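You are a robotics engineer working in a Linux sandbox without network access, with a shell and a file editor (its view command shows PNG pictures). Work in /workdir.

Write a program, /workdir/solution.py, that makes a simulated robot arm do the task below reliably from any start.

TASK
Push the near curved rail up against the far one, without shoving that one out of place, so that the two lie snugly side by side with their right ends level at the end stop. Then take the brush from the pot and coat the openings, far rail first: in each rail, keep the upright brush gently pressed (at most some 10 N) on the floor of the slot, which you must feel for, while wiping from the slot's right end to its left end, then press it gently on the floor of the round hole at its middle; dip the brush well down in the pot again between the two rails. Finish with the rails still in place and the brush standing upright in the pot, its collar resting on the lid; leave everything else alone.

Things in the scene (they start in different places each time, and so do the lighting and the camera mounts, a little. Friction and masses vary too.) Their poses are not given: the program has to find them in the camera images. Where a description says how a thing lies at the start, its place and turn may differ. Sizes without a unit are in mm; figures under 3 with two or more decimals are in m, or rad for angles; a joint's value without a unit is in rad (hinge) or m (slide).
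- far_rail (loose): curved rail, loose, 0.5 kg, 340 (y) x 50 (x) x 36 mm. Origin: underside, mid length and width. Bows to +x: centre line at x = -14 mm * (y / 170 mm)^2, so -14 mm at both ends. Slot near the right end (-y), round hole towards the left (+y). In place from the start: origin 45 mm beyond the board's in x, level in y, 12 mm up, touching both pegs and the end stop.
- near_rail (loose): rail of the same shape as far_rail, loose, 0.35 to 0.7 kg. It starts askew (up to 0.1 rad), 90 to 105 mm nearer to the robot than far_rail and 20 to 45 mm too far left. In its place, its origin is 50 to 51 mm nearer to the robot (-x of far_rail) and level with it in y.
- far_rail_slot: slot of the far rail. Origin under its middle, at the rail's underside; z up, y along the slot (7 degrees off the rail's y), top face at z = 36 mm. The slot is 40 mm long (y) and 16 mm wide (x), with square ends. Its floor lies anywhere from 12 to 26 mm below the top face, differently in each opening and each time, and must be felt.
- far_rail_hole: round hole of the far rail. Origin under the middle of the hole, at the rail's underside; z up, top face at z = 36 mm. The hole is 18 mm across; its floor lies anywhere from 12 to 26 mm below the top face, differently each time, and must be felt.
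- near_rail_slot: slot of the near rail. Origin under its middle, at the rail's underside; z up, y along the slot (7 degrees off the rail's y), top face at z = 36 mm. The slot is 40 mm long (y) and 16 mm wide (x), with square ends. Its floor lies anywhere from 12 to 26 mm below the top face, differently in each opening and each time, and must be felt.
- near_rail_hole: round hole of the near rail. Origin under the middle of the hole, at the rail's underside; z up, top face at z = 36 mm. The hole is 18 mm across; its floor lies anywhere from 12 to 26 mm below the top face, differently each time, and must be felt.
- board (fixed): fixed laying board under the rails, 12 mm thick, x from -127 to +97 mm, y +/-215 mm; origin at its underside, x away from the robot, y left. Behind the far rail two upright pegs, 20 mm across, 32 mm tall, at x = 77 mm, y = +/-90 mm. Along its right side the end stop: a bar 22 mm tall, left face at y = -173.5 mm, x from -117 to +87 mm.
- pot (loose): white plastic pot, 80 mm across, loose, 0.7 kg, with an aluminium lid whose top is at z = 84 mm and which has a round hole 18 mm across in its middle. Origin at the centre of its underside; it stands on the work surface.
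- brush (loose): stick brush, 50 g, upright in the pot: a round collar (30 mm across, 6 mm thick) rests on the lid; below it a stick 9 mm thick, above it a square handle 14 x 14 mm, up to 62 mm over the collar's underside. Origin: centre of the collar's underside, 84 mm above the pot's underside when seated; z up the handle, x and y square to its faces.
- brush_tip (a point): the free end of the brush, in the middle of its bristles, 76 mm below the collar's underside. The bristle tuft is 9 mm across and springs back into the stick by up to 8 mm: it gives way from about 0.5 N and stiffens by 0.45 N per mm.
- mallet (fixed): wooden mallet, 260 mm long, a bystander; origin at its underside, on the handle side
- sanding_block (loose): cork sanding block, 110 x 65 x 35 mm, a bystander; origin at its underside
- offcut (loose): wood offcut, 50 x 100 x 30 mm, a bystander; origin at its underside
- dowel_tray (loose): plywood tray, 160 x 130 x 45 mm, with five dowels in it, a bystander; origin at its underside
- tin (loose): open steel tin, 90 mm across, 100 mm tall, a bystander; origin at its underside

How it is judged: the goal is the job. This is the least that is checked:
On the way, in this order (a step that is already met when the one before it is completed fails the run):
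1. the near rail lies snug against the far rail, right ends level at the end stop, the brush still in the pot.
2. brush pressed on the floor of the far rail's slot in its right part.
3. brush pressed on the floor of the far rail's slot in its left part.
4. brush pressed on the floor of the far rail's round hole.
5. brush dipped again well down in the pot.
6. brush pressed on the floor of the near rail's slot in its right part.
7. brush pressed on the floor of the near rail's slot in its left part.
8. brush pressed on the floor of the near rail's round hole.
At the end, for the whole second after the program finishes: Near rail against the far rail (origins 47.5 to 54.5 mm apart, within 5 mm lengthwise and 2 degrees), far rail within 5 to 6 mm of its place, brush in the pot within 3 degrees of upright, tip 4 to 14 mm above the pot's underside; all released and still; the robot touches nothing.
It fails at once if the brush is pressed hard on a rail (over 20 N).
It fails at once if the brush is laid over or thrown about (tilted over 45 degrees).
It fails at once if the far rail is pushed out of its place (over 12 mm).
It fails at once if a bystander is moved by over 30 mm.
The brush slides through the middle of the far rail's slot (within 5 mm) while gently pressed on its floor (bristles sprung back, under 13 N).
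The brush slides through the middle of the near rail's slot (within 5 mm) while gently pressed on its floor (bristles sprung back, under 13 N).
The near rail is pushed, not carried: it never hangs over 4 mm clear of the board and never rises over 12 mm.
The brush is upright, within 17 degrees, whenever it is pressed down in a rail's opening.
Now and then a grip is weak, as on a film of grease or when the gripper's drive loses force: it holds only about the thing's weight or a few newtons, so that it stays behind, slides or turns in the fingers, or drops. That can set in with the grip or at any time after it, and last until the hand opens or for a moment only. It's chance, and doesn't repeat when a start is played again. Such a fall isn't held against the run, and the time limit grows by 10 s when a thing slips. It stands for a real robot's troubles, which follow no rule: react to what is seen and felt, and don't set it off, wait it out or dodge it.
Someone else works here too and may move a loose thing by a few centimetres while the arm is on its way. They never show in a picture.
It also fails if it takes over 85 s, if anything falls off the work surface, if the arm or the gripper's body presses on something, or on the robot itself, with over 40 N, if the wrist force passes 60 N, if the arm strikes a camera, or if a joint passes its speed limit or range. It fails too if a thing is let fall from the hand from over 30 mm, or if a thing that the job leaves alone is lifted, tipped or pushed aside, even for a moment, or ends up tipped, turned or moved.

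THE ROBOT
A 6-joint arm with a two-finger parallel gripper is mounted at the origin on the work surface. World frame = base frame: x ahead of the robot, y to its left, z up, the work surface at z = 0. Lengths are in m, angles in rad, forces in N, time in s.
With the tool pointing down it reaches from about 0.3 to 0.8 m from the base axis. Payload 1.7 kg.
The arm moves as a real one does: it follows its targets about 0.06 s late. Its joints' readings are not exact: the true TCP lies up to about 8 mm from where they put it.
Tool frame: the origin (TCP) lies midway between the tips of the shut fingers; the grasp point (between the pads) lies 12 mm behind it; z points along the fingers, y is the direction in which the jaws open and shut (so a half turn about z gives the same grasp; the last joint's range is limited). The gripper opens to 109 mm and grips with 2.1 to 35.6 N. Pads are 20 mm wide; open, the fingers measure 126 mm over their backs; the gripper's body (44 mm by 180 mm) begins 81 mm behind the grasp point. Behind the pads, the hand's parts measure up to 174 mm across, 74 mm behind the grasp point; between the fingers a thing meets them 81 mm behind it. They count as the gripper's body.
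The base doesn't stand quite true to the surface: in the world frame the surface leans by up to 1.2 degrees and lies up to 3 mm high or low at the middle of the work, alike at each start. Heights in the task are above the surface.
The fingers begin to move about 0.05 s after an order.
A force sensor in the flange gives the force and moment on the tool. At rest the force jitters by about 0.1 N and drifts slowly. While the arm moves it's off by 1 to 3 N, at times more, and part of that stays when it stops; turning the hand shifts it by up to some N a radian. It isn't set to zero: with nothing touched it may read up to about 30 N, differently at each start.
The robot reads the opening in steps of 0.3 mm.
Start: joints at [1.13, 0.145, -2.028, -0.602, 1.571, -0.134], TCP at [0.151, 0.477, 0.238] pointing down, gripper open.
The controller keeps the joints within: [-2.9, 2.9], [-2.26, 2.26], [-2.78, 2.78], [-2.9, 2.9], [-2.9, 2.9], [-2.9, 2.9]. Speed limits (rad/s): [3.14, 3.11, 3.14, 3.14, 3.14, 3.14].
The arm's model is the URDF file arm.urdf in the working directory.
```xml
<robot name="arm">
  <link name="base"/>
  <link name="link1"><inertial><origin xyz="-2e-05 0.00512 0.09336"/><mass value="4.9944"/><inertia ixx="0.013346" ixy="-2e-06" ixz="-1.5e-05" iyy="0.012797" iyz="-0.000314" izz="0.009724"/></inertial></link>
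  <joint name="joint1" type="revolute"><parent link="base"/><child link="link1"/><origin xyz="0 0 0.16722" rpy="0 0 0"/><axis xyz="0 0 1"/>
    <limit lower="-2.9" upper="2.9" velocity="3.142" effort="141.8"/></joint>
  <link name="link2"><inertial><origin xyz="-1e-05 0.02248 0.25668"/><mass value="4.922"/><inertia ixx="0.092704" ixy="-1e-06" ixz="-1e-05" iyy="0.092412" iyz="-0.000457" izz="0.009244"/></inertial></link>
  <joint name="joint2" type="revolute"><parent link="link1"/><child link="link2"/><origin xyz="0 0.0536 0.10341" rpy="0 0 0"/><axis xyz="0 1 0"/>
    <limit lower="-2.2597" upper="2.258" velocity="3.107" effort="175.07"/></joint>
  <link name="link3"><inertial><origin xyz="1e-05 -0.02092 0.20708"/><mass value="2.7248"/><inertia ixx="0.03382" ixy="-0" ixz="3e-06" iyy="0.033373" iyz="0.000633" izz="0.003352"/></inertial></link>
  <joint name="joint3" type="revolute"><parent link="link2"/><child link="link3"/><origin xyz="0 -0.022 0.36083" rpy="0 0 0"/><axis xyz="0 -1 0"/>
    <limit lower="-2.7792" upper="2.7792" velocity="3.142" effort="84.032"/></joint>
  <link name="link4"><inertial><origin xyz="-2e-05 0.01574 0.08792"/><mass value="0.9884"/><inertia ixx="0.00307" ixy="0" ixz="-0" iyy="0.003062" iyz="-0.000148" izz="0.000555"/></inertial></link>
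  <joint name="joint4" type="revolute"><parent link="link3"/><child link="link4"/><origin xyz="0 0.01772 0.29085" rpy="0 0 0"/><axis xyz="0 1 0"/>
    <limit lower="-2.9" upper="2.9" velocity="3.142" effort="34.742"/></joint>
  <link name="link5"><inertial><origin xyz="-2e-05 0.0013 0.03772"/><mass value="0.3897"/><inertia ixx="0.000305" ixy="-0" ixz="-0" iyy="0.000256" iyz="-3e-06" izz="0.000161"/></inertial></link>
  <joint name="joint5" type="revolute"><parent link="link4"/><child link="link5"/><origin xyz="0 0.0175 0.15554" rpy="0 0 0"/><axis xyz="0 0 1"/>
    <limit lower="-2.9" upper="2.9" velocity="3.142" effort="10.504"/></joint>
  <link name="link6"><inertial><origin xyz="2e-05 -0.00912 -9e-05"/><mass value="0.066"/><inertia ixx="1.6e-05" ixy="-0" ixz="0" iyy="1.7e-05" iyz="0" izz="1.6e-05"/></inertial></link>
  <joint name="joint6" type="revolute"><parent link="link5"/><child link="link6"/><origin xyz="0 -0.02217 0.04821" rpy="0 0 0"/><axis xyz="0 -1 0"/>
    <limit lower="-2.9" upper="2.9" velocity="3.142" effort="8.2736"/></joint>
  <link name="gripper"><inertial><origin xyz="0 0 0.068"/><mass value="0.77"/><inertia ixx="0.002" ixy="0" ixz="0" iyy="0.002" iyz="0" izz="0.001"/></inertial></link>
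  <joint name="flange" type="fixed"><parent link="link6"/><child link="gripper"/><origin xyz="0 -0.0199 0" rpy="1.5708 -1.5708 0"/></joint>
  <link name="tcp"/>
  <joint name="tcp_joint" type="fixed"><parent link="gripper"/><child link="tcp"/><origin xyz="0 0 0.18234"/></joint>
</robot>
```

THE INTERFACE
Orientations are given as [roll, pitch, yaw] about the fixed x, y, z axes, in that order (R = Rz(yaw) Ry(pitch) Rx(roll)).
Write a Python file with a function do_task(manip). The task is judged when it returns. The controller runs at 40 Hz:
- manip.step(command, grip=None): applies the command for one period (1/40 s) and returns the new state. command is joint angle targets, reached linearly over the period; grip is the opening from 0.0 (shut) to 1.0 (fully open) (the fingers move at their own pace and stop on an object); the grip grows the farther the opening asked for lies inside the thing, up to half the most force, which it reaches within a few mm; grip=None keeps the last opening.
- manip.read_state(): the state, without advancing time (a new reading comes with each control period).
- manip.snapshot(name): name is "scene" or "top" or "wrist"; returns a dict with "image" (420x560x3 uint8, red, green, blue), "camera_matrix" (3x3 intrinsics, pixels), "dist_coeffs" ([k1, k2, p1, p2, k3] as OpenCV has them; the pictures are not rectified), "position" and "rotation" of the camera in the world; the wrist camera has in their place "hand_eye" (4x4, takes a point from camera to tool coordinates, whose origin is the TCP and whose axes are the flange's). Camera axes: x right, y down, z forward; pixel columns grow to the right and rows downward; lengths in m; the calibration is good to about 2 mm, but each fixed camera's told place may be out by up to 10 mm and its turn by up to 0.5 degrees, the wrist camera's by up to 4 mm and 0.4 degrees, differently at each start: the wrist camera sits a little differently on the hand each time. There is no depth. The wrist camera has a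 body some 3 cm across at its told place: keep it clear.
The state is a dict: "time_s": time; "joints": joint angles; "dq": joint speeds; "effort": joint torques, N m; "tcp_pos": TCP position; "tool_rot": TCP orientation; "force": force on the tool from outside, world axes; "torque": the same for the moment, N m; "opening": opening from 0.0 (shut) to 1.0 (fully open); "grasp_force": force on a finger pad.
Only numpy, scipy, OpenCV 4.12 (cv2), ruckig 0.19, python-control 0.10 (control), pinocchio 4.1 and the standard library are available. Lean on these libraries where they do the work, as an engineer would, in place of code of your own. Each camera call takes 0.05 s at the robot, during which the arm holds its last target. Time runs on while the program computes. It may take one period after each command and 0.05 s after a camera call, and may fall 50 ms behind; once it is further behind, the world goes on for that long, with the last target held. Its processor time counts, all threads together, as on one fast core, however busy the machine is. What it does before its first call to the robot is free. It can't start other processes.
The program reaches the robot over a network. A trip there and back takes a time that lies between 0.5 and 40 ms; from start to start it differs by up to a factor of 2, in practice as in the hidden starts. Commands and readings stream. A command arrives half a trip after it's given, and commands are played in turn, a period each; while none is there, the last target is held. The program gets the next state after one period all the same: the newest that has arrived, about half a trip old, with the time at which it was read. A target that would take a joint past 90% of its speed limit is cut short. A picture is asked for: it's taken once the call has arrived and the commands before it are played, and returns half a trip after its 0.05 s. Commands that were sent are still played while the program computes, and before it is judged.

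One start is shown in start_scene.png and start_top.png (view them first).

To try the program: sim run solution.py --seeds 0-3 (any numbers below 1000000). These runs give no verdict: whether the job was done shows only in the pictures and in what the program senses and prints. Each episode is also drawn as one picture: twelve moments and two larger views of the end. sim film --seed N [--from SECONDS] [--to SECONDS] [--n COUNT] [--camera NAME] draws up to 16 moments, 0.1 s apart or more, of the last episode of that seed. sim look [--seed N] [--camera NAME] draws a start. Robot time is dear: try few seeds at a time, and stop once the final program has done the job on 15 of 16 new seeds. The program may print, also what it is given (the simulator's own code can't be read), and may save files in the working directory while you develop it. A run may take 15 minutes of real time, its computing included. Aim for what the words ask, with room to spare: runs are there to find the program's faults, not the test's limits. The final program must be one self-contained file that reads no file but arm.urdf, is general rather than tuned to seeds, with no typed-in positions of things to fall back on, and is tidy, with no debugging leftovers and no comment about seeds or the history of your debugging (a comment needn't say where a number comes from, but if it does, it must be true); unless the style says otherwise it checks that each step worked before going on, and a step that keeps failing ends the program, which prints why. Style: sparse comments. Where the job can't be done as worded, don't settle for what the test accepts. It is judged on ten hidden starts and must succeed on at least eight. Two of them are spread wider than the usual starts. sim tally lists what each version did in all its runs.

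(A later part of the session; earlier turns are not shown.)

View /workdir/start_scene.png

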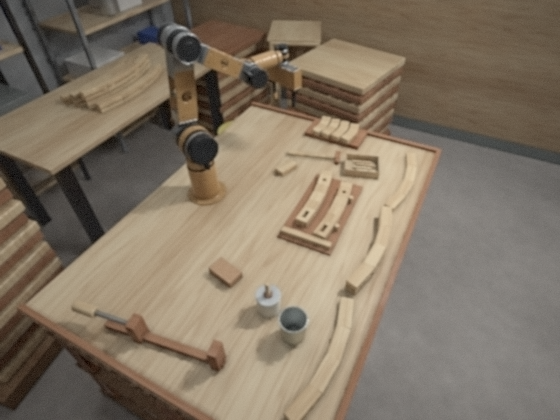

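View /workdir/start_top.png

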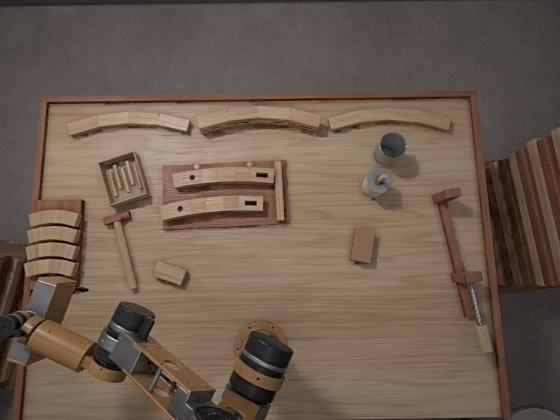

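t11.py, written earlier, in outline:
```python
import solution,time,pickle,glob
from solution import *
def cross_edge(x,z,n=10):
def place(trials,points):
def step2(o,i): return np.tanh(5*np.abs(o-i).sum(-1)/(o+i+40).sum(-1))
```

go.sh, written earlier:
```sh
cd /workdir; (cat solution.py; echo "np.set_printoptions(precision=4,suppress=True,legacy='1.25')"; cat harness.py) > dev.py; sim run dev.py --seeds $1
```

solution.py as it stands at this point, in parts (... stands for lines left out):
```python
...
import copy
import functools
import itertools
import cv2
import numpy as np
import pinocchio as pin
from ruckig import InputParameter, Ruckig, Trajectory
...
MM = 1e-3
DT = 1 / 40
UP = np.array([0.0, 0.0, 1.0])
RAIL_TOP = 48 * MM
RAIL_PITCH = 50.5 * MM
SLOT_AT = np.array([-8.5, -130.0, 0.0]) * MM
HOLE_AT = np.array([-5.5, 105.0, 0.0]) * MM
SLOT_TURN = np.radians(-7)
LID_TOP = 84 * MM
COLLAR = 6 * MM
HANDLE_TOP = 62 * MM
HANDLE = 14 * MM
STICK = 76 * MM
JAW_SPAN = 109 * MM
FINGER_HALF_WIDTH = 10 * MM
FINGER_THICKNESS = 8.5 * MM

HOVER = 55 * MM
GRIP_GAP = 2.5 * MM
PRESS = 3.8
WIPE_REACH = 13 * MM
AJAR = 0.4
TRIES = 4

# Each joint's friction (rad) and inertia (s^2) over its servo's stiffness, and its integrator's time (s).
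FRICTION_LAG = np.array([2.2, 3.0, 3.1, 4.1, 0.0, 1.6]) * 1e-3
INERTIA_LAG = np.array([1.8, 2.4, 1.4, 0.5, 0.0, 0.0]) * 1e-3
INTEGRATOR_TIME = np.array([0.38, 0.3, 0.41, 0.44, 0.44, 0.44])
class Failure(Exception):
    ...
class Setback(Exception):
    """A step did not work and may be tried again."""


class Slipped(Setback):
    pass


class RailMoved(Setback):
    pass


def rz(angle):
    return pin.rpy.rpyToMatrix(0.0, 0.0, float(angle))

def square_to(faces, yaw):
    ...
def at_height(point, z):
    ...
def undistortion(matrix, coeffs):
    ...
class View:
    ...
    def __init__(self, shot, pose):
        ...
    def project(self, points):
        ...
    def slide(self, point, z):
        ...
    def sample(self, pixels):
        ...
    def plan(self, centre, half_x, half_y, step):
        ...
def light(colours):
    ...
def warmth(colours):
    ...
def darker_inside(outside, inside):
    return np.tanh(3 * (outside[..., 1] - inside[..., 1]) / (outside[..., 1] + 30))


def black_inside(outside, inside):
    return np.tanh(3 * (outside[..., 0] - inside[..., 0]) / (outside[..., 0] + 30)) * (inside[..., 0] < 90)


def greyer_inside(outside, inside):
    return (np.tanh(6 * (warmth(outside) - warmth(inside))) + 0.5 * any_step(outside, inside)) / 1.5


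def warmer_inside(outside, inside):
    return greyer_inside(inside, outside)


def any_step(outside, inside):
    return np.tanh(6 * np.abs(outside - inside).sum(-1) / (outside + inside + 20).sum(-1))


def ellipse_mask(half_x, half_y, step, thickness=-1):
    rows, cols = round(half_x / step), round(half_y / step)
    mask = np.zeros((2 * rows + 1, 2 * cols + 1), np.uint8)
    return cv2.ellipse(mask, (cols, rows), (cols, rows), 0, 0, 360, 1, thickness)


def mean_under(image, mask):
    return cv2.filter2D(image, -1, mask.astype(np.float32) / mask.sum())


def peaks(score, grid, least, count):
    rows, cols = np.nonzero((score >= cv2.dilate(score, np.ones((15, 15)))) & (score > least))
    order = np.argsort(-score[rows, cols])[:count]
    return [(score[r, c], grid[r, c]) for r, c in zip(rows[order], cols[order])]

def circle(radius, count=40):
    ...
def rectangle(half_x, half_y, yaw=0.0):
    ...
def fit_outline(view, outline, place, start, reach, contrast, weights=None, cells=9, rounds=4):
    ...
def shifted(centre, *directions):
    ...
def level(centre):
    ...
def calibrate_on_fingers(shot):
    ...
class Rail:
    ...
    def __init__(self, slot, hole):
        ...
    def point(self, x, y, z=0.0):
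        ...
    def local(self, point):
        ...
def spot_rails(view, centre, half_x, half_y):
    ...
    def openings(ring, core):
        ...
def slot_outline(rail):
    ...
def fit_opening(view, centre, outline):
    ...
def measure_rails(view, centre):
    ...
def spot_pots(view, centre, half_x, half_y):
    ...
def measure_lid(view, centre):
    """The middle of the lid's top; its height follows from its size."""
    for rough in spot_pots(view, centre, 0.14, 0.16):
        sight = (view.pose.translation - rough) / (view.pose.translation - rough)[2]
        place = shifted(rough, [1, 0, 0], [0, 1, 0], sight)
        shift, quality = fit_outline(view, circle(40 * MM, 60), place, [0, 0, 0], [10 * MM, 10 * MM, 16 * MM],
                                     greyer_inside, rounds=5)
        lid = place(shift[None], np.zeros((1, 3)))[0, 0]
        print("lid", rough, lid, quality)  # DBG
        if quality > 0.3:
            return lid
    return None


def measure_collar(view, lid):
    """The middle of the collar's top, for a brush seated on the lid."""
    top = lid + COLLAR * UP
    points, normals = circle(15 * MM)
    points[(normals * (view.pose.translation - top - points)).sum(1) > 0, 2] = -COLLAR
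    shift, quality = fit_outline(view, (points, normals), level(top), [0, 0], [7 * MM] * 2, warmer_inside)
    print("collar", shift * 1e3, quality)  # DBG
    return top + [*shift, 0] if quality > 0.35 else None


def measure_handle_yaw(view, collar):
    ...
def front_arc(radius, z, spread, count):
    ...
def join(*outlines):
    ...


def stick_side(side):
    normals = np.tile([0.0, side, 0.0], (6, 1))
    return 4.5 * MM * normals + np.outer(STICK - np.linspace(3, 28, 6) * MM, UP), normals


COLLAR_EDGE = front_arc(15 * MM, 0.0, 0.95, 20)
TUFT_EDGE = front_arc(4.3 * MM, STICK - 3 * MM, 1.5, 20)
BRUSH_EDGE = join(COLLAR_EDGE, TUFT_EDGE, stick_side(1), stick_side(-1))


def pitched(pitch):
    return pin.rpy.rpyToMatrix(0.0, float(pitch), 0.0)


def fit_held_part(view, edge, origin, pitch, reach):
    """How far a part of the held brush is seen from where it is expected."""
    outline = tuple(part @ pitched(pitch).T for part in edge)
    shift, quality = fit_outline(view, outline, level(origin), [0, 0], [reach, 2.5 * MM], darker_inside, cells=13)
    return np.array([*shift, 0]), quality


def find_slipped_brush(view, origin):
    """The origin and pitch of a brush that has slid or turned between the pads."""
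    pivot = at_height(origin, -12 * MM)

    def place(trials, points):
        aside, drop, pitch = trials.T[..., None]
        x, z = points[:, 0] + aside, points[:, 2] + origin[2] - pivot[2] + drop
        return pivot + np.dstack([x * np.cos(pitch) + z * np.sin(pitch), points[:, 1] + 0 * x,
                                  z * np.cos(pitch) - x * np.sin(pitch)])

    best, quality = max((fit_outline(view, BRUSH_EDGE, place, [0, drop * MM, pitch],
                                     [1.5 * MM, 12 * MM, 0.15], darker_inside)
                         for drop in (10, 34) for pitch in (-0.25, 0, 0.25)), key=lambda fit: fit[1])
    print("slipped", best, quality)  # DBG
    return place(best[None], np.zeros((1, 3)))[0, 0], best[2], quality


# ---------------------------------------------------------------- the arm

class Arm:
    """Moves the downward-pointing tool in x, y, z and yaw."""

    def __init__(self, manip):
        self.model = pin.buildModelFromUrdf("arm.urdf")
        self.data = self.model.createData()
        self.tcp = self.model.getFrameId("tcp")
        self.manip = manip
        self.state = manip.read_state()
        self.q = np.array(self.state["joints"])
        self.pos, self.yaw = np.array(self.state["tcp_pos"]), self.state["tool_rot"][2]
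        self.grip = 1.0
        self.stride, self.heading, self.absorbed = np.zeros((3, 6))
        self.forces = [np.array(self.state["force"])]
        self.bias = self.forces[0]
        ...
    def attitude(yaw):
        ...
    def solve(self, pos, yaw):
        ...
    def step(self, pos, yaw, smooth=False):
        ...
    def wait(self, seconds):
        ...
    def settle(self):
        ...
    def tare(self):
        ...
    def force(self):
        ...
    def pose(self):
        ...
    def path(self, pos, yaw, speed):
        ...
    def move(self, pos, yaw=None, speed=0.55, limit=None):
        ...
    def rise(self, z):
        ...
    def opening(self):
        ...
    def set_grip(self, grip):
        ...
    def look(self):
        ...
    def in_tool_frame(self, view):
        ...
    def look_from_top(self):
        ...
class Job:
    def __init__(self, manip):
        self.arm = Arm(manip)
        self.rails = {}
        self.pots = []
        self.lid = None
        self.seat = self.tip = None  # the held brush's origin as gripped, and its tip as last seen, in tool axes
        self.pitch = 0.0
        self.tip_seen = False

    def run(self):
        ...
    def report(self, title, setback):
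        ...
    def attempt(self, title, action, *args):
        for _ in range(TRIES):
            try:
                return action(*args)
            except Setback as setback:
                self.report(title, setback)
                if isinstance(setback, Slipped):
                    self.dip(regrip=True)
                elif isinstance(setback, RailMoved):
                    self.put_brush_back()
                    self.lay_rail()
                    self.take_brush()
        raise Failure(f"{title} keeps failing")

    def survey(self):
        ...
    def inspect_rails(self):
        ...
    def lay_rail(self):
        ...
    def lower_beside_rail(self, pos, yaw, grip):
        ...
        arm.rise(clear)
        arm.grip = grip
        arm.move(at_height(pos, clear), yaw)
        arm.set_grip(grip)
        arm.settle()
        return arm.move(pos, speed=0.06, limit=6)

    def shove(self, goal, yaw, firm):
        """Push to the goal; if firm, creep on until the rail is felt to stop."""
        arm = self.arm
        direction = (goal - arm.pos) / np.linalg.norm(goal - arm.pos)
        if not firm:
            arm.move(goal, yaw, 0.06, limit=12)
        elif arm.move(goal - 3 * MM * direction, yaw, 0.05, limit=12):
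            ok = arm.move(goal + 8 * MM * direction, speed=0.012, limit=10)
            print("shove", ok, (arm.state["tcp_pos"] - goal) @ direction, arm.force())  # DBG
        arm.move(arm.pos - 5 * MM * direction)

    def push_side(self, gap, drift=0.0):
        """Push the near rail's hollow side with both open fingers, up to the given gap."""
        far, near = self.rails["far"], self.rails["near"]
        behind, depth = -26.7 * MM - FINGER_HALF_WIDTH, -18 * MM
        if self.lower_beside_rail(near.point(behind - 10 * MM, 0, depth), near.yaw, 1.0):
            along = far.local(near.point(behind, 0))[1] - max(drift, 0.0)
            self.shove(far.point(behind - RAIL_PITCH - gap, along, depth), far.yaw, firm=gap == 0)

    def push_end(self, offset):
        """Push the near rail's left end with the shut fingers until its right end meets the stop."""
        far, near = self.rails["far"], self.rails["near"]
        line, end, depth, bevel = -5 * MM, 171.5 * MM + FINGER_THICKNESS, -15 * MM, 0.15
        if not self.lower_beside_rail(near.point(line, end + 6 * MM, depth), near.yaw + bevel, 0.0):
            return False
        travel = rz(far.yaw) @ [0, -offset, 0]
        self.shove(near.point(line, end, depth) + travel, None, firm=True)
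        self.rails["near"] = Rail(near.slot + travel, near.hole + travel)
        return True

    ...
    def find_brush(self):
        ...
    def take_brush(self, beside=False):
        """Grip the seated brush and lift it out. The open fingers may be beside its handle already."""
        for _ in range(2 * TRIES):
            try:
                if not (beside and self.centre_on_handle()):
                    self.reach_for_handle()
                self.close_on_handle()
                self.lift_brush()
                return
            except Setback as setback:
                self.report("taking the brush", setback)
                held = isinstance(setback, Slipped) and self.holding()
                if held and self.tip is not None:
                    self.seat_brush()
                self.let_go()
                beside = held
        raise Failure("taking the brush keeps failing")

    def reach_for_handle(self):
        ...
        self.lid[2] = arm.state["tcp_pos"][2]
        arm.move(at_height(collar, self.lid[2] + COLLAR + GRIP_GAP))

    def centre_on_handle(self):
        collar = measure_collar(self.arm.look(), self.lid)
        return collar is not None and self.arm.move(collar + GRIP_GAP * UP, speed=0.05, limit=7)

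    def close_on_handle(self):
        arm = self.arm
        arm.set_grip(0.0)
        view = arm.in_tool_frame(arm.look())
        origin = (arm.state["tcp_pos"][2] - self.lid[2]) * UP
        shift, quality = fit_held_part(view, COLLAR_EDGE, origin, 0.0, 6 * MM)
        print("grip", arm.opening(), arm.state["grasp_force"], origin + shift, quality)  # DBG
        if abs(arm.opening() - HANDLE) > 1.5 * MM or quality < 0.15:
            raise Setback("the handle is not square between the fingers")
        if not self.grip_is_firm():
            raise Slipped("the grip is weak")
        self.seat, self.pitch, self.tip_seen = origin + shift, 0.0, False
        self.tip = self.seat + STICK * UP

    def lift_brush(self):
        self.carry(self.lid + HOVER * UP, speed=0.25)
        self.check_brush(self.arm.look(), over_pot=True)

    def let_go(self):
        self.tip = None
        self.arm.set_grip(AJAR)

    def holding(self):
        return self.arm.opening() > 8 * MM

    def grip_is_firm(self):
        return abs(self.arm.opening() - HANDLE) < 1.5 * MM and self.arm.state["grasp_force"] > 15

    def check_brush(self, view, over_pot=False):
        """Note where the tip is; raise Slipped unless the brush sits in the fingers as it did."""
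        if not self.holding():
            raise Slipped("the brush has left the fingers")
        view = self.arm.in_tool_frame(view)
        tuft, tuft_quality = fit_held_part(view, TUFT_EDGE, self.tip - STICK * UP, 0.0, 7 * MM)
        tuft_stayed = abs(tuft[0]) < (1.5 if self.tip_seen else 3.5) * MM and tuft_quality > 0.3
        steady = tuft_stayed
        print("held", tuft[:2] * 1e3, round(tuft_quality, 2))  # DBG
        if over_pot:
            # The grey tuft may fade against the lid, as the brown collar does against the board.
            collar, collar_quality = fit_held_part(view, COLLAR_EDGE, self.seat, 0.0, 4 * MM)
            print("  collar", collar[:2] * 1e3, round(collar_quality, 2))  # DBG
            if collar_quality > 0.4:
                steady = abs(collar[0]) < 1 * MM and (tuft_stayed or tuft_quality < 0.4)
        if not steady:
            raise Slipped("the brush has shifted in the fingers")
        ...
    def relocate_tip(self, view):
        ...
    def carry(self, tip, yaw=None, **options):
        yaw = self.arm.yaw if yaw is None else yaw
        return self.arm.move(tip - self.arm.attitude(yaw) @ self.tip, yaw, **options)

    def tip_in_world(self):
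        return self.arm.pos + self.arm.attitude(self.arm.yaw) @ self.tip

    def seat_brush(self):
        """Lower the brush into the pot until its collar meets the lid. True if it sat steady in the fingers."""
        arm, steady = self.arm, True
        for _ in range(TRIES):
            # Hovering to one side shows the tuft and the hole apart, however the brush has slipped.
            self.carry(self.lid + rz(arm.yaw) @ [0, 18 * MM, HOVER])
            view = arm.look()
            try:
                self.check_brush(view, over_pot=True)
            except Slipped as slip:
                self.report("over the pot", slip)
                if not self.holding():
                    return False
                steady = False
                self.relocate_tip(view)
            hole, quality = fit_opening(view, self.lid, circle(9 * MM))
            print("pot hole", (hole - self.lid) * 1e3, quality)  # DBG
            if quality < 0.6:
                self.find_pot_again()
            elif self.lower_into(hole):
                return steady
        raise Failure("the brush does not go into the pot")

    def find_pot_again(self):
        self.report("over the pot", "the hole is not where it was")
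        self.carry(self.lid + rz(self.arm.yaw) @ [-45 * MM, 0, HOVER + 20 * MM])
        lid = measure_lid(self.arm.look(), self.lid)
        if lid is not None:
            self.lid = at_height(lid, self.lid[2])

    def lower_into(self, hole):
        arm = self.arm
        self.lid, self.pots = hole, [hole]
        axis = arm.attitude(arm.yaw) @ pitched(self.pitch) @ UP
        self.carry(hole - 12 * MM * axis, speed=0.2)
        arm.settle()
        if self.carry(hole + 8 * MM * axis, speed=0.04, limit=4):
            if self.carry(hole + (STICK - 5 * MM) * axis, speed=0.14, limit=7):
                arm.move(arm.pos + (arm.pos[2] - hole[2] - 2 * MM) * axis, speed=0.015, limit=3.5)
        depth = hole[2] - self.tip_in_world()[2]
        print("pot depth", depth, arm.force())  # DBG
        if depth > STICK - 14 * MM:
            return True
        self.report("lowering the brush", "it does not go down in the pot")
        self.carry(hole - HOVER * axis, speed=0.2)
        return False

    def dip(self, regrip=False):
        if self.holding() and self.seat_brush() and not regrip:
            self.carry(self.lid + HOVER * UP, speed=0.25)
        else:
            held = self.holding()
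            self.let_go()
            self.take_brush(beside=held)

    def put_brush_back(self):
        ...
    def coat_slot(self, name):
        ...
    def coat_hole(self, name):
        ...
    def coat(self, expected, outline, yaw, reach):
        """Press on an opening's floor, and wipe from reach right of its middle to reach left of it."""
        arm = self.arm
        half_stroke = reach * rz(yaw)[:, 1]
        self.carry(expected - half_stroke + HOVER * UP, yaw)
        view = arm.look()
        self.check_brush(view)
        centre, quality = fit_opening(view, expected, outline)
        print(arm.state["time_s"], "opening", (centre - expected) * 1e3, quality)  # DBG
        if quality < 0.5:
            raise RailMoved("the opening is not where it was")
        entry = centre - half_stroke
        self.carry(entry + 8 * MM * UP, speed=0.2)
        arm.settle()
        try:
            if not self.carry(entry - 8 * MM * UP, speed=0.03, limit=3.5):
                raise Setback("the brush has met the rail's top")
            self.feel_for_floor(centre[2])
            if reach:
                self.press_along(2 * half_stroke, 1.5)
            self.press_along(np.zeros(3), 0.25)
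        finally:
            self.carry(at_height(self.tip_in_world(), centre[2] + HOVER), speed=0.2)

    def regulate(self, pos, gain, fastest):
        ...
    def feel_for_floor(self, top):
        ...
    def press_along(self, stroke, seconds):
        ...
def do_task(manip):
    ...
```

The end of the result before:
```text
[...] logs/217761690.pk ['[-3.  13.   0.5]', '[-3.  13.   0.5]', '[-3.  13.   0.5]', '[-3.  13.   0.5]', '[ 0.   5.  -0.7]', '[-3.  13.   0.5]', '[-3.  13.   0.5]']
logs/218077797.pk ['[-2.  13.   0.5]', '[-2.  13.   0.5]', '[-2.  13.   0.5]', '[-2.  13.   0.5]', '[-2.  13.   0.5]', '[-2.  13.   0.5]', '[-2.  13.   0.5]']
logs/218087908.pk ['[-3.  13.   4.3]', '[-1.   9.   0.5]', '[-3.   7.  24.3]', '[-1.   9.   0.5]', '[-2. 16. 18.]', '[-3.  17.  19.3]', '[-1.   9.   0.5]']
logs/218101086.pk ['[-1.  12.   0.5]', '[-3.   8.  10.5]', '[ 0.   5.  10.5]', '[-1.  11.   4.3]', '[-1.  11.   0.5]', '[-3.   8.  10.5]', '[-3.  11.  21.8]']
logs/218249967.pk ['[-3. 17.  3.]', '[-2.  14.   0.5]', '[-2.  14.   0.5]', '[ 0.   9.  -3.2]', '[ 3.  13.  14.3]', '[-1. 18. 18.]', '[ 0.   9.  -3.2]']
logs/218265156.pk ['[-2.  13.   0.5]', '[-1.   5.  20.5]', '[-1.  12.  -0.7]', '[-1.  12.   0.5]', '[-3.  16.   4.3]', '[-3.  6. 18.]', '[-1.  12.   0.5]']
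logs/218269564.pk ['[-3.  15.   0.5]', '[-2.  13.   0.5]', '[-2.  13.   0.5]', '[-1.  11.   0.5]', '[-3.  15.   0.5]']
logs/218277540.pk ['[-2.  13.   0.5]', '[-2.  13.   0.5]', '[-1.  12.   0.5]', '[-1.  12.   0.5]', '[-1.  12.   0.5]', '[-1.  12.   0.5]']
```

```bash
cd /workdir; cat > t12.py <<'E'
from t11 import *
def warm(o,i): return np.tanh(6*(warmth(i)-warmth(o)))
def mx(o,i): return np.maximum(darker_inside(o,i),warm(o,i))
def sm(o,i): return (darker_inside(o,i)+warm(o,i))/2
SE=front_arc(4.5*MM,STICK-12*MM,1.4,10)
V={'mx':(BRUSH_EDGE,mx),'mx+se':(join(BRUSH_EDGE,SE),mx),'sm+se':(join(BRUSH_EDGE,SE),sm),'mx+se+top':(join(BRUSH_EDGE,SE,front_arc(15*MM,-COLLAR,.9,8)),mx),'wide':(join(front_arc(15*MM,0,1.2,24),TUFT_EDGE,SE),mx)}
cases=[]
for f in (218538337,218542464):
    sn=pickle.load(open(f'logs/{f}.pk','rb'))[1];he,_=calibrate_on_fingers(sn[1])
    for s,(d,p) in zip(sn[6::3],[(0,0),(5,0),(12,0),(25,0),(38,0),(2,.08),(2,-.08),(6,.2),(6,-.2),(22,.15),(22,-.15)]):
        if s['state']['opening']>.05: cases.append((View(s,he),d,p))
for f in sorted(glob.glob('logs/*.pk'))[2:-2]:
    sn=pickle.load(open(f,'rb'))[1];he,_=calibrate_on_fingers(sn[1])
    cases.append(([View(s,he) for s in sn if abs(s['state']['opening']*109-14)<.7 and s['state']['tcp_pos'][2]>.21][1],0,0))
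for n,(E,c) in V.items():
  for asd in (1e-4,1.5e-3):
    ex=[];ez=[];t=time.time()
    for v,d,p in cases:
        tr=place(np.array([[0,.0088+d*MM,p]]),STICK*UP[None])[0,0]
        b,q=max((fit_outline(v,E,place,[0,dd*MM,pp],[asd,8*MM,.08],c,cells=7,rounds=3) for dd in (14,30,46) for pp in (-.24,-.08,.08,.24)),key=lambda f:f[1])
        e=(place(b[None],STICK*UP[None])[0,0]-tr)*1e3;ex.append(round(e[0]));ez.append(round(e[2]))
    print(n,asd,round((time.time()-t)/len(cases),2),'\n x',ex,'\n z',ez)
E
python t12.py
```

```text
mx 0.0001 0.06 
 x [0, 1, 1, 1, 2, 0, 2, 1, -1, -3, 2, 0, 1, 3, -5, 2, -5, 1, -6, 1, 0, -3, -1, -1, -2, 4, -3, 0, 0, 0] 
 z [-1, -1, -1, -2, -6, -1, -4, 0, 11, 1, -6, -4, 3, -5, 9, 4, 10, 10, 15, 11, -5, -2, -3, -1, -1, -1, 1, -1, -2, -2]
mx 0.0015 0.05 
 x [0, 1, 1, 2, 2, 2, 2, 1, 4, -1, 1, 2, 1, 4, -4, 4, -4, 3, -3, 3, -1, -5, -2, -2, -3, 5, -4, -2, 0, -1] 
 z [1, -4, -1, -8, -9, -5, -4, 0, -1, -4, -2, -8, 2, -8, 5, -1, 9, 3, 11, 4, 0, 4, 2, 5, 0, -5, 5, 5, -1, 1]
mx+se 0.0001 0.06 
 x [1, 1, 1, 1, 2, 1, 3, 2, -1, 0, 2, 3, 1, 4, -5, 0, -2, 2, -2, 1, 0, -3, 0, -1, 1, 5, -3, 0, 0, 0] 
 z [-1, -1, -1, -2, -5, -1, -5, 0, 11, 0, -5, -6, 3, -5, 9, 11, 8, 10, 10, 11, -5, -2, -4, -1, -2, -1, 1, -1, -2, -1]
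mx+se 0.0015 0.06 
 x [0, 2, 1, 2, 2, 1, 3, 1, 2, -2, -1, 2, 1, 4, -2, 3, -2, 5, -2, 4, -1, -5, -2, -2, 0, 5, -3, -2, 0, 0] 
 z [1, -4, -2, -8, -8, -3, -3, -1, 4, -1, 6, -8, 2, -9, 7, 1, 9, 1, 12, 1, 0, 4, 3, 5, 1, -6, 4, 5, -2, 1]
sm+se 0.0001 0.06 
 x [0, 1, 1, 1, 2, 1, 2, 2, 0, -14, 3, 3, 3, 4, 2, 1, 3, 3, -7, 2, -2, -6, -6, -1, 0, 5, -7, 0, -1, 0] 
 z [-1, -1, -1, -3, -5, -1, -4, 0, 10, 0, -6, -6, -5, -6, 4, 10, 5, 8, 16, 9, -5, -1, -2, -1, -2, -6, 4, 0, -2, -2]
sm+se 0.0015 0.06 
 x [0, 1, 1, 2, 3, 1, 1, 2, 3, -15, -11, -11, 4, 5, 2, 1, 2, 5, -7, 4, -1, -4, -2, -2, -1, 5, -8, -2, 0, -1] 
 z [1, -4, -2, -8, -9, -2, 3, -1, -2, -1, -5, -1, -7, -11, 6, 11, 5, 2, 16, 4, 0, 2, 2, 5, 3, -4, 8, 5, -1, 2]
mx+se+top 0.0001 0.07 
 x [1, 1, 1, 1, 1, 1, 1, 2, -1, 0, 0, 1, 1, -2, -3, 0, -2, 2, -2, 0, 0, -3, 0, -1, 1, 4, -3, 0, 0, 0] 
 z [-1, 0, -1, -2, -2, -1, 3, 0, 13, 0, 2, 2, 4, 9, 7, 12, 8, 10, 9, 14, -5, -2, -4, -1, -2, 0, 1, -1, -1, -1]
mx+se+top 0.0015 0.07 
 x [0, 1, 1, 2, 2, 1, 2, 2, 2, 0, -1, 1, 2, 2, -1, 1, -2, 4, -1, 3, -1, -4, -2, -2, -2, 5, -3, -1, 0, 0] 
 z [2, -3, -2, -8, -8, -2, -2, -3, 3, 1, 6, 1, -1, 1, 2, 9, 6, 4, 7, 4, -1, 2, 2, 5, -2, -1, 4, 4, -1, -1]
wide 0.0001 0.05 
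 x [1, 1, 1, 1, 2, 1, 1, 2, -1, 0, 2, 3, 2, 4, -2, 2, -2, 2, -2, 1, 0, -3, 0, -1, 1, 4, -3, 0, 0, 0] 
 z [-1, -1, -1, -2, -6, -1, 2, 0, 11, 0, -6, -6, -4, -5, 7, 5, 9, 10, 10, 11, -5, -2, -4, -1, -2, 0, 1, -1, -2, -1]
wide 0.0015 0.05 
 x [0, 2, 0, 1, 2, 1, 0, 2, 3, 0, 1, 1, 4, 4, -1, 3, -2, 5, -2, 2, 0, -4, -2, -2, 0, 5, -4, -2, 0, 0] 
 z [1, -4, 0, -5, -8, -2, 5, 0, 1, 1, -8, -6, -9, -7, 4, 1, 8, 1, 7, 7, -3, 2, 2, 5, 0, -1, 6, 5, -1, 1]
```

```bash
cd /workdir; cat > t13.py <<'E'
from t11 import *
def handle_shift(before,after,z):
    u,v=before.project(np.array([0,0,z-HANDLE_TOP])).round().astype(int)
    a,b=(cv2.Sobel(cv2.GaussianBlur(w.image[...,1],(5,5),0),cv2.CV_32F,0,1) for w in (before,after))
    m=cv2.matchTemplate(b[v-60:v+42,u-12:u+12],a[v-32:v+30,u-12:u+12],cv2.TM_CCOEFF_NORMED)[:,0]
    return int(m.argmax()-28),round(float(m.max()),2),round(float(m[26:31].max()),2)
for f in sorted(glob.glob('logs/*.pk'))[1:]:
    sn=pickle.load(open(f,'rb'))[1];he,_=calibrate_on_fingers(sn[1]);out=[]
    for a,b in zip(sn[2:],sn[3:]):
        if abs(a['state']['opening']*109-14)<.7 and a['state']['tcp_pos'][2]<.1 and b['state']['tcp_pos'][2]>.19 and b['state']['opening']<.2: out.append(handle_shift(View(a,he),View(b,he),.009))
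    print(f,out)
    if '21853' in f or '21854' in f: print([handle_shift(View(sn[4],he),View(s,he),.009) for s in sn[5::3]])
E
python t13.py
```

```text
logs/217311370.pk [(0, 0.87, 0.87)]
logs/217693985.pk [(0, 0.99, 0.99)]
logs/217743287.pk [(0, 0.98, 0.98), (-8, 0.94, 0.17), (0, 0.98, 0.98), (0, 0.98, 0.98)]
logs/217761690.pk [(0, 0.92, 0.92), (0, 0.97, 0.97), (1, 0.95, 0.95)]
logs/218077797.pk [(0, 0.97, 0.97)]
logs/218087908.pk [(0, 0.99, 0.99)]
logs/218101086.pk [(0, 0.86, 0.86), (-1, 0.59, 0.59)]
logs/218249967.pk [(0, 0.73, 0.73)]
logs/218265156.pk [(0, 0.98, 0.98), (0, 0.96, 0.96)]
logs/218269564.pk [(0, 0.96, 0.96)]
logs/218277540.pk [(0, 0.75, 0.75), (0, 0.83, 0.83), (0, 0.78, 0.78), (0, 0.78, 0.78), (0, 0.8, 0.8), (0, 0.8, 0.8), (0, 0.79, 0.79), (0, 0.83, 0.83)]
logs/218538337.pk [(0, 0.84, 0.84), (0, 0.75, 0.75), (0, 0.94, 0.94), (0, 0.89, 0.89), (0, 0.97, 0.97), (0, 0.89, 0.89)]
[(0, 0.84, 0.84), (-10, 0.69, -0.09), (-25, 0.53, -0.03), (-25, 0.05, -0.2), (12, 0.17, -0.16), (-6, 0.36, 0.19), (0, 0.45, 0.45), (-11, 0.39, 0.09), (-16, 0.33, -0.0), (-23, 0.35, 0.02)]
logs/218542464.pk [(0, 0.58, 0.58), (-1, 0.64, 0.64), (1, 0.39, 0.39), (-1, 0.85, 0.85), (1, 0.76, 0.76), (-5, 0.43, 0.29)]
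[(0, 0.58, 0.58), (-12, 0.69, 0.16), (-27, 0.46, 0.08), (-20, 0.26, -0.06), (-28, 0.24, -0.04), (3, 0.36, 0.26), (-23, 0.72, 0.18), (-12, 0.22, 0.12), (-28, 0.15, -0.22), (-1, 0.35, 0.35), (4, 0.27, 0.26)]
```

```bash
cd /workdir; python - <<'E'
s=open('solution.py').read()
def rep(a,b):
    global s
    assert a in s,a
    s=s.replace(a,b)
def between(a,b,new):
    global s
    i=s.index(a);j=s.index(b,i);s=s[:i]+new+s[j:]
between("def greyer_inside","def ellipse_mask",'''def warmer_inside(outside, inside):
    return np.tanh(6 * (warmth(inside) - warmth(outside)))


def wood_inside(outside, inside):
    return np.maximum(darker_inside(outside, inside), warmer_inside(outside, inside))


def wood_on_metal(outside, inside):
    any_step = np.tanh(6 * np.abs(outside - inside).sum(-1) / (outside + inside + 20).sum(-1))
    return (2 * warmer_inside(outside, inside) + any_step) / 3


def metal_on_wood(outside, inside):
    return wood_on_metal(inside, outside)


''')
rep("greyer_inside, rounds","metal_on_wood, rounds")
rep("[7 * MM] * 2, warmer_inside)","[7 * MM] * 2, wood_on_metal)")
rep("if quality > 0.35 else None","if quality > 0.3 else None")
between("COLLAR_EDGE =","# ---------------------------------------------------------------- the arm",'''TUFT_EDGE = front_arc(4.3 * MM, STICK - 3 * MM, 1.5, 20)
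BRUSH_EDGE = join(TUFT_EDGE, front_arc(4.5 * MM, STICK - 12 * MM, 1.4, 10), stick_side(1), stick_side(-1),
                  front_arc(15 * MM, 0.0, 0.95, 20), front_arc(15 * MM, -COLLAR, 0.9, 8))


def pitched(pitch):
    return pin.rpy.rpyToMatrix(0.0, float(pitch), 0.0)


def measure_tuft(view, tip):
    """How far the tuft is seen from where it is expected, or None."""
    shift, quality = fit_outline(view, TUFT_EDGE, level(tip - STICK * UP), [0, 0], [7 * MM, 2.5 * MM],
                                 darker_inside, cells=13)
    print("tuft", shift * 1e3, round(quality, 2))  # DBG
    return np.array([*shift, 0]) if quality > 0.2 else None


def handle_stayed(before, after, tip):
    """Whether the handle's top is in the same place in two pictures."""
    u, v = before.project(tip - (STICK + HANDLE_TOP) * UP).round().astype(int)
    a, b = (cv2.Sobel(cv2.GaussianBlur(view.image[..., 1], (5, 5), 0), cv2.CV_32F, 0, 1) for view in (before, after))
    match = cv2.matchTemplate(b[v - 60:v + 36, u - 12:u + 12], a[v - 32:v + 26, u - 12:u + 12], cv2.TM_CCOEFF_NORMED)
    print("handle", match.argmax() - 28, match.max())  # DBG
    return abs(match.argmax() - 28) <= 3 and match.max() > 0.3


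def find_slipped_brush(view):
    """The tip and pitch of a brush that has slid or turned between the pads, or None."""

    def place(trials, points):
        aside, drop, pitch = trials.T[..., None]
        x, z = points[:, 0], points[:, 2] + drop + GRASP_POINT
        return np.dstack([x * np.cos(pitch) + z * np.sin(pitch), points[:, 1] + aside,
                          z * np.cos(pitch) - x * np.sin(pitch) - GRASP_POINT])

    fits = [fit_outline(view, BRUSH_EDGE, place, [0, drop * MM, pitch], [1 * MM, 8 * MM, 0.08], wood_inside,
                        cells=7, rounds=3) for drop in (14, 30, 46) for pitch in (-0.24, -0.08, 0.08, 0.24)]
    best, quality = max(fits, key=lambda fit: fit[1])
    print("slipped", best, quality)  # DBG
    return (place(best[None], STICK * UP[None])[0, 0], best[2]) if quality > 0.25 else None


''')
rep("JAW_SPAN =","GRASP_POINT = 12 * MM\nJAW_SPAN =")
rep("PRESS = 3.8","PRESS = 4.0")
rep('''        self.seat = self.tip = None  # the held brush's origin as gripped, and its tip as last seen, in tool axes
        self.pitch = 0.0
        self.tip_seen = False
''','''        self.tip, self.pitch = None, 0.0  # of the held brush, in tool axes
''')
rep('''                self.close_on_handle()
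                self.lift_brush()
                return
''','''                return self.grip_and_lift()
''')
between("    def close_on_handle","    def let_go",'''    def grip_and_lift(self):
        arm = self.arm
        arm.set_grip(0.0)
        before = arm.in_tool_frame(arm.look())
        print("grip", arm.opening(), arm.state["grasp_force"], arm.state["tcp_pos"][2] - self.lid[2])  # DBG
        if abs(arm.opening() - HANDLE) > 1.8 * MM:
            raise Setback("the handle is not square between the fingers")
        if not self.grip_is_firm():
            raise Slipped("the grip is weak")
        self.tip, self.pitch = (arm.state["tcp_pos"][2] - self.lid[2] + STICK) * UP, 0.0
        self.carry(self.lid + HOVER * UP, speed=0.25)
        view = arm.look()
        self.check_brush(view, play=4.5 * MM)
        if not handle_stayed(before, arm.in_tool_frame(view), at_height((0, 0), self.tip[2])):
            raise Slipped("the brush slid as it was lifted")

''')
between("    def grip_is_firm","    def carry",'''    def grip_is_firm(self):
        return abs(self.arm.opening() - HANDLE) < 1.8 * MM and self.arm.state["grasp_force"] > 15

    def check_brush(self, view, play=1.6 * MM):
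        """Note where the tip is; raise Slipped unless the brush sits in the fingers as it did."""
        if not self.holding():
            raise Slipped("the brush has left the fingers")
        shift = measure_tuft(self.arm.in_tool_frame(view), self.tip)
        if shift is None or abs(shift[0]) > play:
            raise Shifted("the brush has shifted in the fingers")
        self.tip = self.tip + shift
        if not self.grip_is_firm():
            raise Slipped("the grip has gone weak")

''')
rep('''class RailMoved''','''class Shifted(Slipped):
    pass


class RailMoved''')
between("    def seat_brush","    def find_pot_again",'''    def seat_brush(self, shifted=False):
        """Lower the brush into the pot until its collar meets the lid. True if it sat steady in the fingers."""
        arm, steady = self.arm, not shifted
        for aim in np.array([0, 0, -3.5, 3.5, 0]) * MM:
            # Hovering to one side shows the brush against the lid and clear of the hole, however it has slipped.
            self.carry(self.lid + rz(arm.yaw) @ [10 * MM, 18 * MM, HOVER])
            view = arm.look()
            try:
                self.check_brush(view)
            except Slipped as slip:
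                self.report("over the pot", slip)
                steady, shifted = False, shifted or isinstance(slip, Shifted)
            if not self.holding():
                return False
            if shifted:
                self.tip, self.pitch = find_slipped_brush(arm.in_tool_frame(view)) or (self.tip, self.pitch)
            hole, quality = fit_opening(view, self.lid, circle(9 * MM))
            print("pot hole", (hole - self.lid) * 1e3, quality)  # DBG
            if quality < 0.55:
                self.find_pot_again()
                continue
            self.lid, self.pots = hole, [hole]
            if self.lower_into(hole + aim * rz(arm.yaw)[:, 0], 0.14 if steady else 0.08):
                return steady
            steady, shifted = False, True
        raise Failure("the brush does not go into the pot")

''')
rep('''    def lower_into(self, hole):
        arm = self.arm
        self.lid, self.pots = hole, [hole]
''','''    def lower_into(self, hole, speed):
        arm = self.arm
''')
rep("speed=0.14, limit=7","speed=speed, limit=7")
rep("self.carry(hole - 12 * MM * axis, speed=0.2)","self.carry(hole - 14 * MM * axis, speed=0.2)")
rep("if depth > STICK - 14 * MM:","if depth > STICK - 18 * MM:")
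rep("                    self.seat_brush()\n                self.let_go()","                    self.seat_brush(isinstance(setback, Shifted))\n                self.let_go()")
rep('raise Slipped("the brush slid as','raise Shifted("the brush slid as')
rep('raise Setback("the brush has met the rail\'s top")','raise Shifted("the brush has met the rail\'s top")')
rep("self.dip(regrip=True)","self.dip(setback)")
rep('''    def dip(self, regrip=False):
        if self.holding() and self.seat_brush() and not regrip:''','''    def dip(self, slip=None):
        """Dip the brush; after a slip, stand it in the pot and grip it afresh."""
        if self.holding() and self.seat_brush(isinstance(slip, Shifted)) and not slip:''')
between("    def shove","    def push_side",'''    def shove(self, goal, yaw, firm):
        """Push to the goal; if firm, creep on until the rail stops. True if it was felt to stop."""
        arm = self.arm
        direction = (goal - arm.pos) / np.linalg.norm(goal - arm.pos)
        free = arm.move(goal - firm * 3 * MM * direction, yaw, 0.055, limit=12)
        if free and firm:
            free = arm.move(goal + 8 * MM * direction, speed=0.012, limit=10)
        print("shove", free, (arm.state["tcp_pos"] - goal) @ direction, arm.force())  # DBG
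        stopped = not free and np.linalg.norm(goal - arm.pos) < 8 * MM
        arm.move(arm.pos - 5 * MM * direction)
        return stopped

''')
rep('''        self.shove(near.point(line, end, depth) + travel, None, firm=True)
        self.rails["near"] = Rail(near.slot + travel, near.hole + travel)
        return True''','''        self.rails["near"] = Rail(near.slot + travel, near.hole + travel)
        return self.shove(near.point(line, end, depth) + travel, None, firm=True)''')
open('solution.py','w').write(s)
E
cat > brief.sh <<'E'
grep -v "rails 0\|picture\|printed\|^    he \|shove" o.txt | python -c "
import sys,re
for l in sys.stdin:
    l=l.strip();l=re.sub(r'(\d\.\d{4})\d+',r'\1',l);l=re.sub(r'\s+',' ',l)
    if l.startswith('seed'):print('\n\n'+l,end=' ')
    elif re.match(r'[\d.]+ s,|Stop|Trace|File|\w*Error',l):print('\n  !! '+l)
    else:print(l.replace('(forces smoothed over 0.04 s; joint_speed as a share of its limit)',''),end=' | ')
"
E
sh go.sh 13-16 > o.txt; sh brief.sh
```

```text


seed 13: ran (63.96 s, 0.57 s of it while the program computed) peaks : {'wrist_N': 19.36, 'joint_speed': 0.4} | 2.4167 far [0.6419 0.1238 0.0466] -0.0294 near [-91.1792 44.7348 0.1123] | 7.3833 far [0.6418 0.1238 0.0464] -0.0288 near [-59.4741 31.2536 0.0154] | 17.15 far [0.642 0.1239 0.0466] -0.0292 near [-50.4011 -0.8451 0.0005] | lid [ 0.514 -0.37 0.084] [ 0.5156 -0.3683 0.0845] 0.5624 | collar [-0.4375 -0.2188] 0.5665 | collar [-0.4375 -0.2187] 0.5909 | lid touch -0.0011 | grip 0.0138 17.7901 0.0094 | tuft [-0.1458 0. ] 0.89 | handle 0 0.8340 | tuft [0. 0.] 0.84 | 25.325 opening [0. 1.5 0. ] 0.7996 | floor 0.0189 [-0.0908 0.3636 3.8655] | press [2.6234 2.8971 3.3852 4.1432] | press [2.5453 2.6658 2.8748 3.0971] | tuft [0. 0.] 0.82 | 31.5917 opening [ 0.5 -0.625 0. ] 0.8278 | floor 0.0337 [-0.0253 0.0962 3.9678] | press [4.0248 4.0488 4.1089 4.1505] | tuft [0. 0.] 0.87 | pot hole [ 0. -0.25 0. ] 0.8829 | pot depth 0.0760 [-0.4345 0.6211 5.9898] | tuft [0. 0.0521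] 0.79 | 43.6167 opening [-0.25 2.125 0. ] 0.7464 | floor 0.0272 [-0.2305 0.1048 4.1585] | press [2.8945 3.1226 3.7602 4.2416] | press [3.3301 3.3332 3.4873 3.6448] | tuft [0. 0.0521] 0.78 | 50.4833 opening [ 0.5 -0.625 0. ] 0.7849 | floor 0.0262 [0.0509 0.144 3.6814] | press [3.4286 3.5095 3.6287 3.7428] | tuft [ 0. -0.1563] 0.86 | pot hole [0. 0.125 0. ] 0.8794 | pot depth 0.0760 [-0.941 0.7477 6.2354] | collar [ 0.4375 -0.2187] 0.6046 | 62.5833 far [0.642 0.1241 0.0468] -0.0287 near [-50.223 -0.7545 -0. ] | Done. | log /workdir/logs/218855666.pk t 62.5 | 

seed 14: ran (61.45 s, 0.44 s of it while the program computed) peaks : {'wrist_N': 18.85, 'joint_speed': 0.54} | 2.45 far [ 0.5634 -0.1036 0.0466] 0.0561 near [-98.0305 34.4516 -0.0348] | 7.5667 far [ 0.5631 -0.1034 0.0459] 0.056 near [-58.6678 22.8438 0.0064] | 17.2583 far [ 0.5633 -0.1034 0.0461] 0.0564 near [-50.7201 -0.5726 0.0011] | lid [ 0.572 -0.384 0.084] [ 0.5649 -0.3888 0.0835] 0.4881 | collar [-0.875 0.2188] 0.4393 | collar [ 0.2188 -1.0937] 0.3773 | lid touch -0.0001 | grip 0.0138 17.7979 0.0095 | tuft [ 0. -0.2083] 0.38 | handle 0 0.5162 | tuft [ 0.1458 -0.3125] 0.61 | 25.3667 opening [ 0.125 -0.125 0. ] 0.7922 | floor 0.0293 [-0.0722 0.6553 3.7254] | press [3.1561 3.3805 3.7343 4.3241] | press [3.5633 3.6611 3.7561 3.8271] | tuft [0. 0.] 0.56 | 32.2833 opening [ 0.125 -1.75 0. ] 0.7679 | floor 0.0293 [-0.2036 -0.731 3.9633] | press [3.801 3.8097 3.9062 4.0394] | tuft [ 0. -0.1562] 0.35 | pot hole [0.375 0.375 0. ] 0.7228 | pot depth 0.0760 [-0.1162 1.104 5.7211] | tuft [0. 0.0521] 0.52 | 42.8667 opening [0.25 0. 0. ] 0.7441 | floor 0.0196 [-0.2001 0.3788 3.7515] | press [2.5789 2.9598 3.4155 4.3421] | press [3.2149 3.2152 3.3777 3.5205] | tuft [-0.1458 0. ] 0.51 | 49.2333 opening [ 0.375 -1.625 0. ] 0.7394 | floor 0.0216 [ 0.1145 -0.6401 3.6418] | press [3.9191 4.1218 4.4232 4.6863] | tuft [ 0.1458 -0.0521] 0.35 | pot hole [ 0. -0.125 0. ] 0.7267 | pot depth 0.0760 [0.3788 0.6284 5.9328] | collar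 [-0.6562 -0.4375] 0.3913 | 60.0583 far [ 0.5635 -0.1036 0.0465] 0.0563 near [-50.6145 -0.6431 0.0005] | Done. | log /workdir/logs/218857859.pk t 60.0 | 

seed 15: ran (61.02 s, 0.25 s of it while the program computed) peaks : {'wrist_N': 22.3, 'joint_speed': 0.46} | 2.2583 far [ 0.6357 -0.0191 0.0467] -0.0585 near [-97.8416 44.5237 0.1203] | 7.275 far [ 0.6355 -0.0192 0.0458] -0.0589 near [-61.8238 28.9371 0.0066] | 17.5167 far [ 0.6358 -0.019 0.0462] -0.0596 near [-50.5672 -0.8169 0.0018] | lid [ 0.582 -0.312 0.084] [ 0.5811 -0.3144 0.0845] 0.5312 | collar [0. 0.2188] 0.5208 | collar [ 0.2188 -0.4375] 0.5241 | lid touch -0.0010 | grip 0.0138 17.7949 0.0095 | tuft [ 0.1458 -0.4688] 0.76 | handle 0 0.9771 | tuft [0. 0.] 0.69 | 25.125 opening [0.375 0.25 0. ] 0.7295 | floor 0.0194 [-0.7583 1.3828 3.7454] | press [2.4663 3.1881 3.8038 4.9104] | press [3.6513 3.6797 4.0721 5.186 ] | tuft [ 0. -0.4167] 0.62 | 31.5167 opening [ 0.25 -1.125 0. ] 0.7520 | floor 0.0238 [-1.0487 -0.8198 4.1053] | press [3.9469 4.0112 4.137 4.2929] | tuft [0.1458 0.4167] 0.66 | pot hole [ 0.375 -0.375 0. ] 0.8430 | pot depth 0.0760 [-1.2368 0.9015 7.3873] | tuft [ 0. -0.0521] 0.66 | 41.825 opening [0.25 0.25 0. ] 0.7327 | floor 0.0258 [0.23 0.8062 3.7699] | press [2.9167 3.1564 3.7243 7.0349] | press [2.4349 2.4904 2.648 2.9735] | tuft [-0.1458 -0.2083] 0.54 | 48.5333 opening [ 0.5 -1.25 0. ] 0.7695 | floor 0.0259 [-0.1584 -0.8408 3.5148] | press [3.4968 3.6363 3.7201 4.0494] | tuft [0.1458 0.2604] 0.68 | pot hole [0. 0. 0.] 0.8444 | pot depth 0.0760 [-1.1055 0.5498 6.5525] | collar [ 0. -0.2188] 0.4887 | 59.6333 far [ 0.6357 -0.019 0.0465] -0.0586 near [-50.2921 -0.7634 -0.0003] | Done. | log /workdir/logs/218857363.pk t 59.6 | 

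seed 16: ran (61.98 s, 0.41 s of it while the program computed) peaks : {'wrist_N': 22.52, 'joint_speed': 0.52} | 2.1833 far [ 0.5788 -0.0457 0.0473] -0.0166 near [-104.2453 40.0305 0.0891] | 7.3417 far [ 0.5784 -0.0458 0.0464] -0.0171 near [-59.9437 22.8948 0.0059] | 17.1333 far [ 0.5787 -0.0456 0.0466] -0.0175 near [-50.5446 -0.8128 0.0016] | lid [ 0.348 -0.396 0.084] [ 0.3462 -0.3922 0.0828] 0.5589 | collar [-0.2187 0.2188] 0.5979 | collar [-0.4375 -0.2188] 0.6027 | lid touch 0.0004 | grip 0.0138 17.7818 0.0094 | tuft [ 0. -0.3646] 0.77 | handle 0 0.9860 | tuft [0. 0.0521] 0.78 | 24.75 opening [ 0.125 -0.125 0. ] 0.7643 | floor 0.0317 [-0.1519 -0.4115 3.4392] | press [3.1583 3.3011 3.8479 4.4091] | press [3.9525 3.9884 4.0516 4.1467] | tuft [0. 0.] 0.73 | 31.8167 opening [ 0. -1.5 0. ] 0.8391 | floor 0.0274 [-1.1083 -0.4444 3.5676] | press [3.2655 3.2902 3.4476 3.6623] | tuft [0. 0.1562] 0.82 | pot hole [-0.125 -0.25 0. ] 0.8647 | pot depth 0.0760 [-0.543 0.9832 8.8929] | tuft [ 0.1458 -0.2083] 0.73 | 42.5917 opening [0.25 0.125 0. ] 0.7086 | floor 0.0242 [-0.1017 0.0851 4.223 ] | press [2.9431 3.4099 4.1023 4.9319] | press [3.7453 3.8641 4.0559 4.3897] | tuft [ 0. -0.2604] 0.66 | 49.3 opening [ 0.125 -1.25 0. ] 0.7208 | floor 0.0200 [-0.5791 0.0843 3.8741] | press [3.8509 3.8755 4.0286 4.1559] | tuft [-0.1458 0.4167] 0.83 | pot hole [ 0.125 -0.125 0. ] 0.8640 | pot depth 0.0760 [-1.142 1.5149 8.5363] | collar [ 0.2188 -0.4375] 0.6073 | 60.3667 far [ 0.5789 -0.0456 0.047 ] -0.018 near [-50.5118 -1.0874 0.0016] | Done. | log /workdir/logs/218852205.pk t 60.3 | 4 run |
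```

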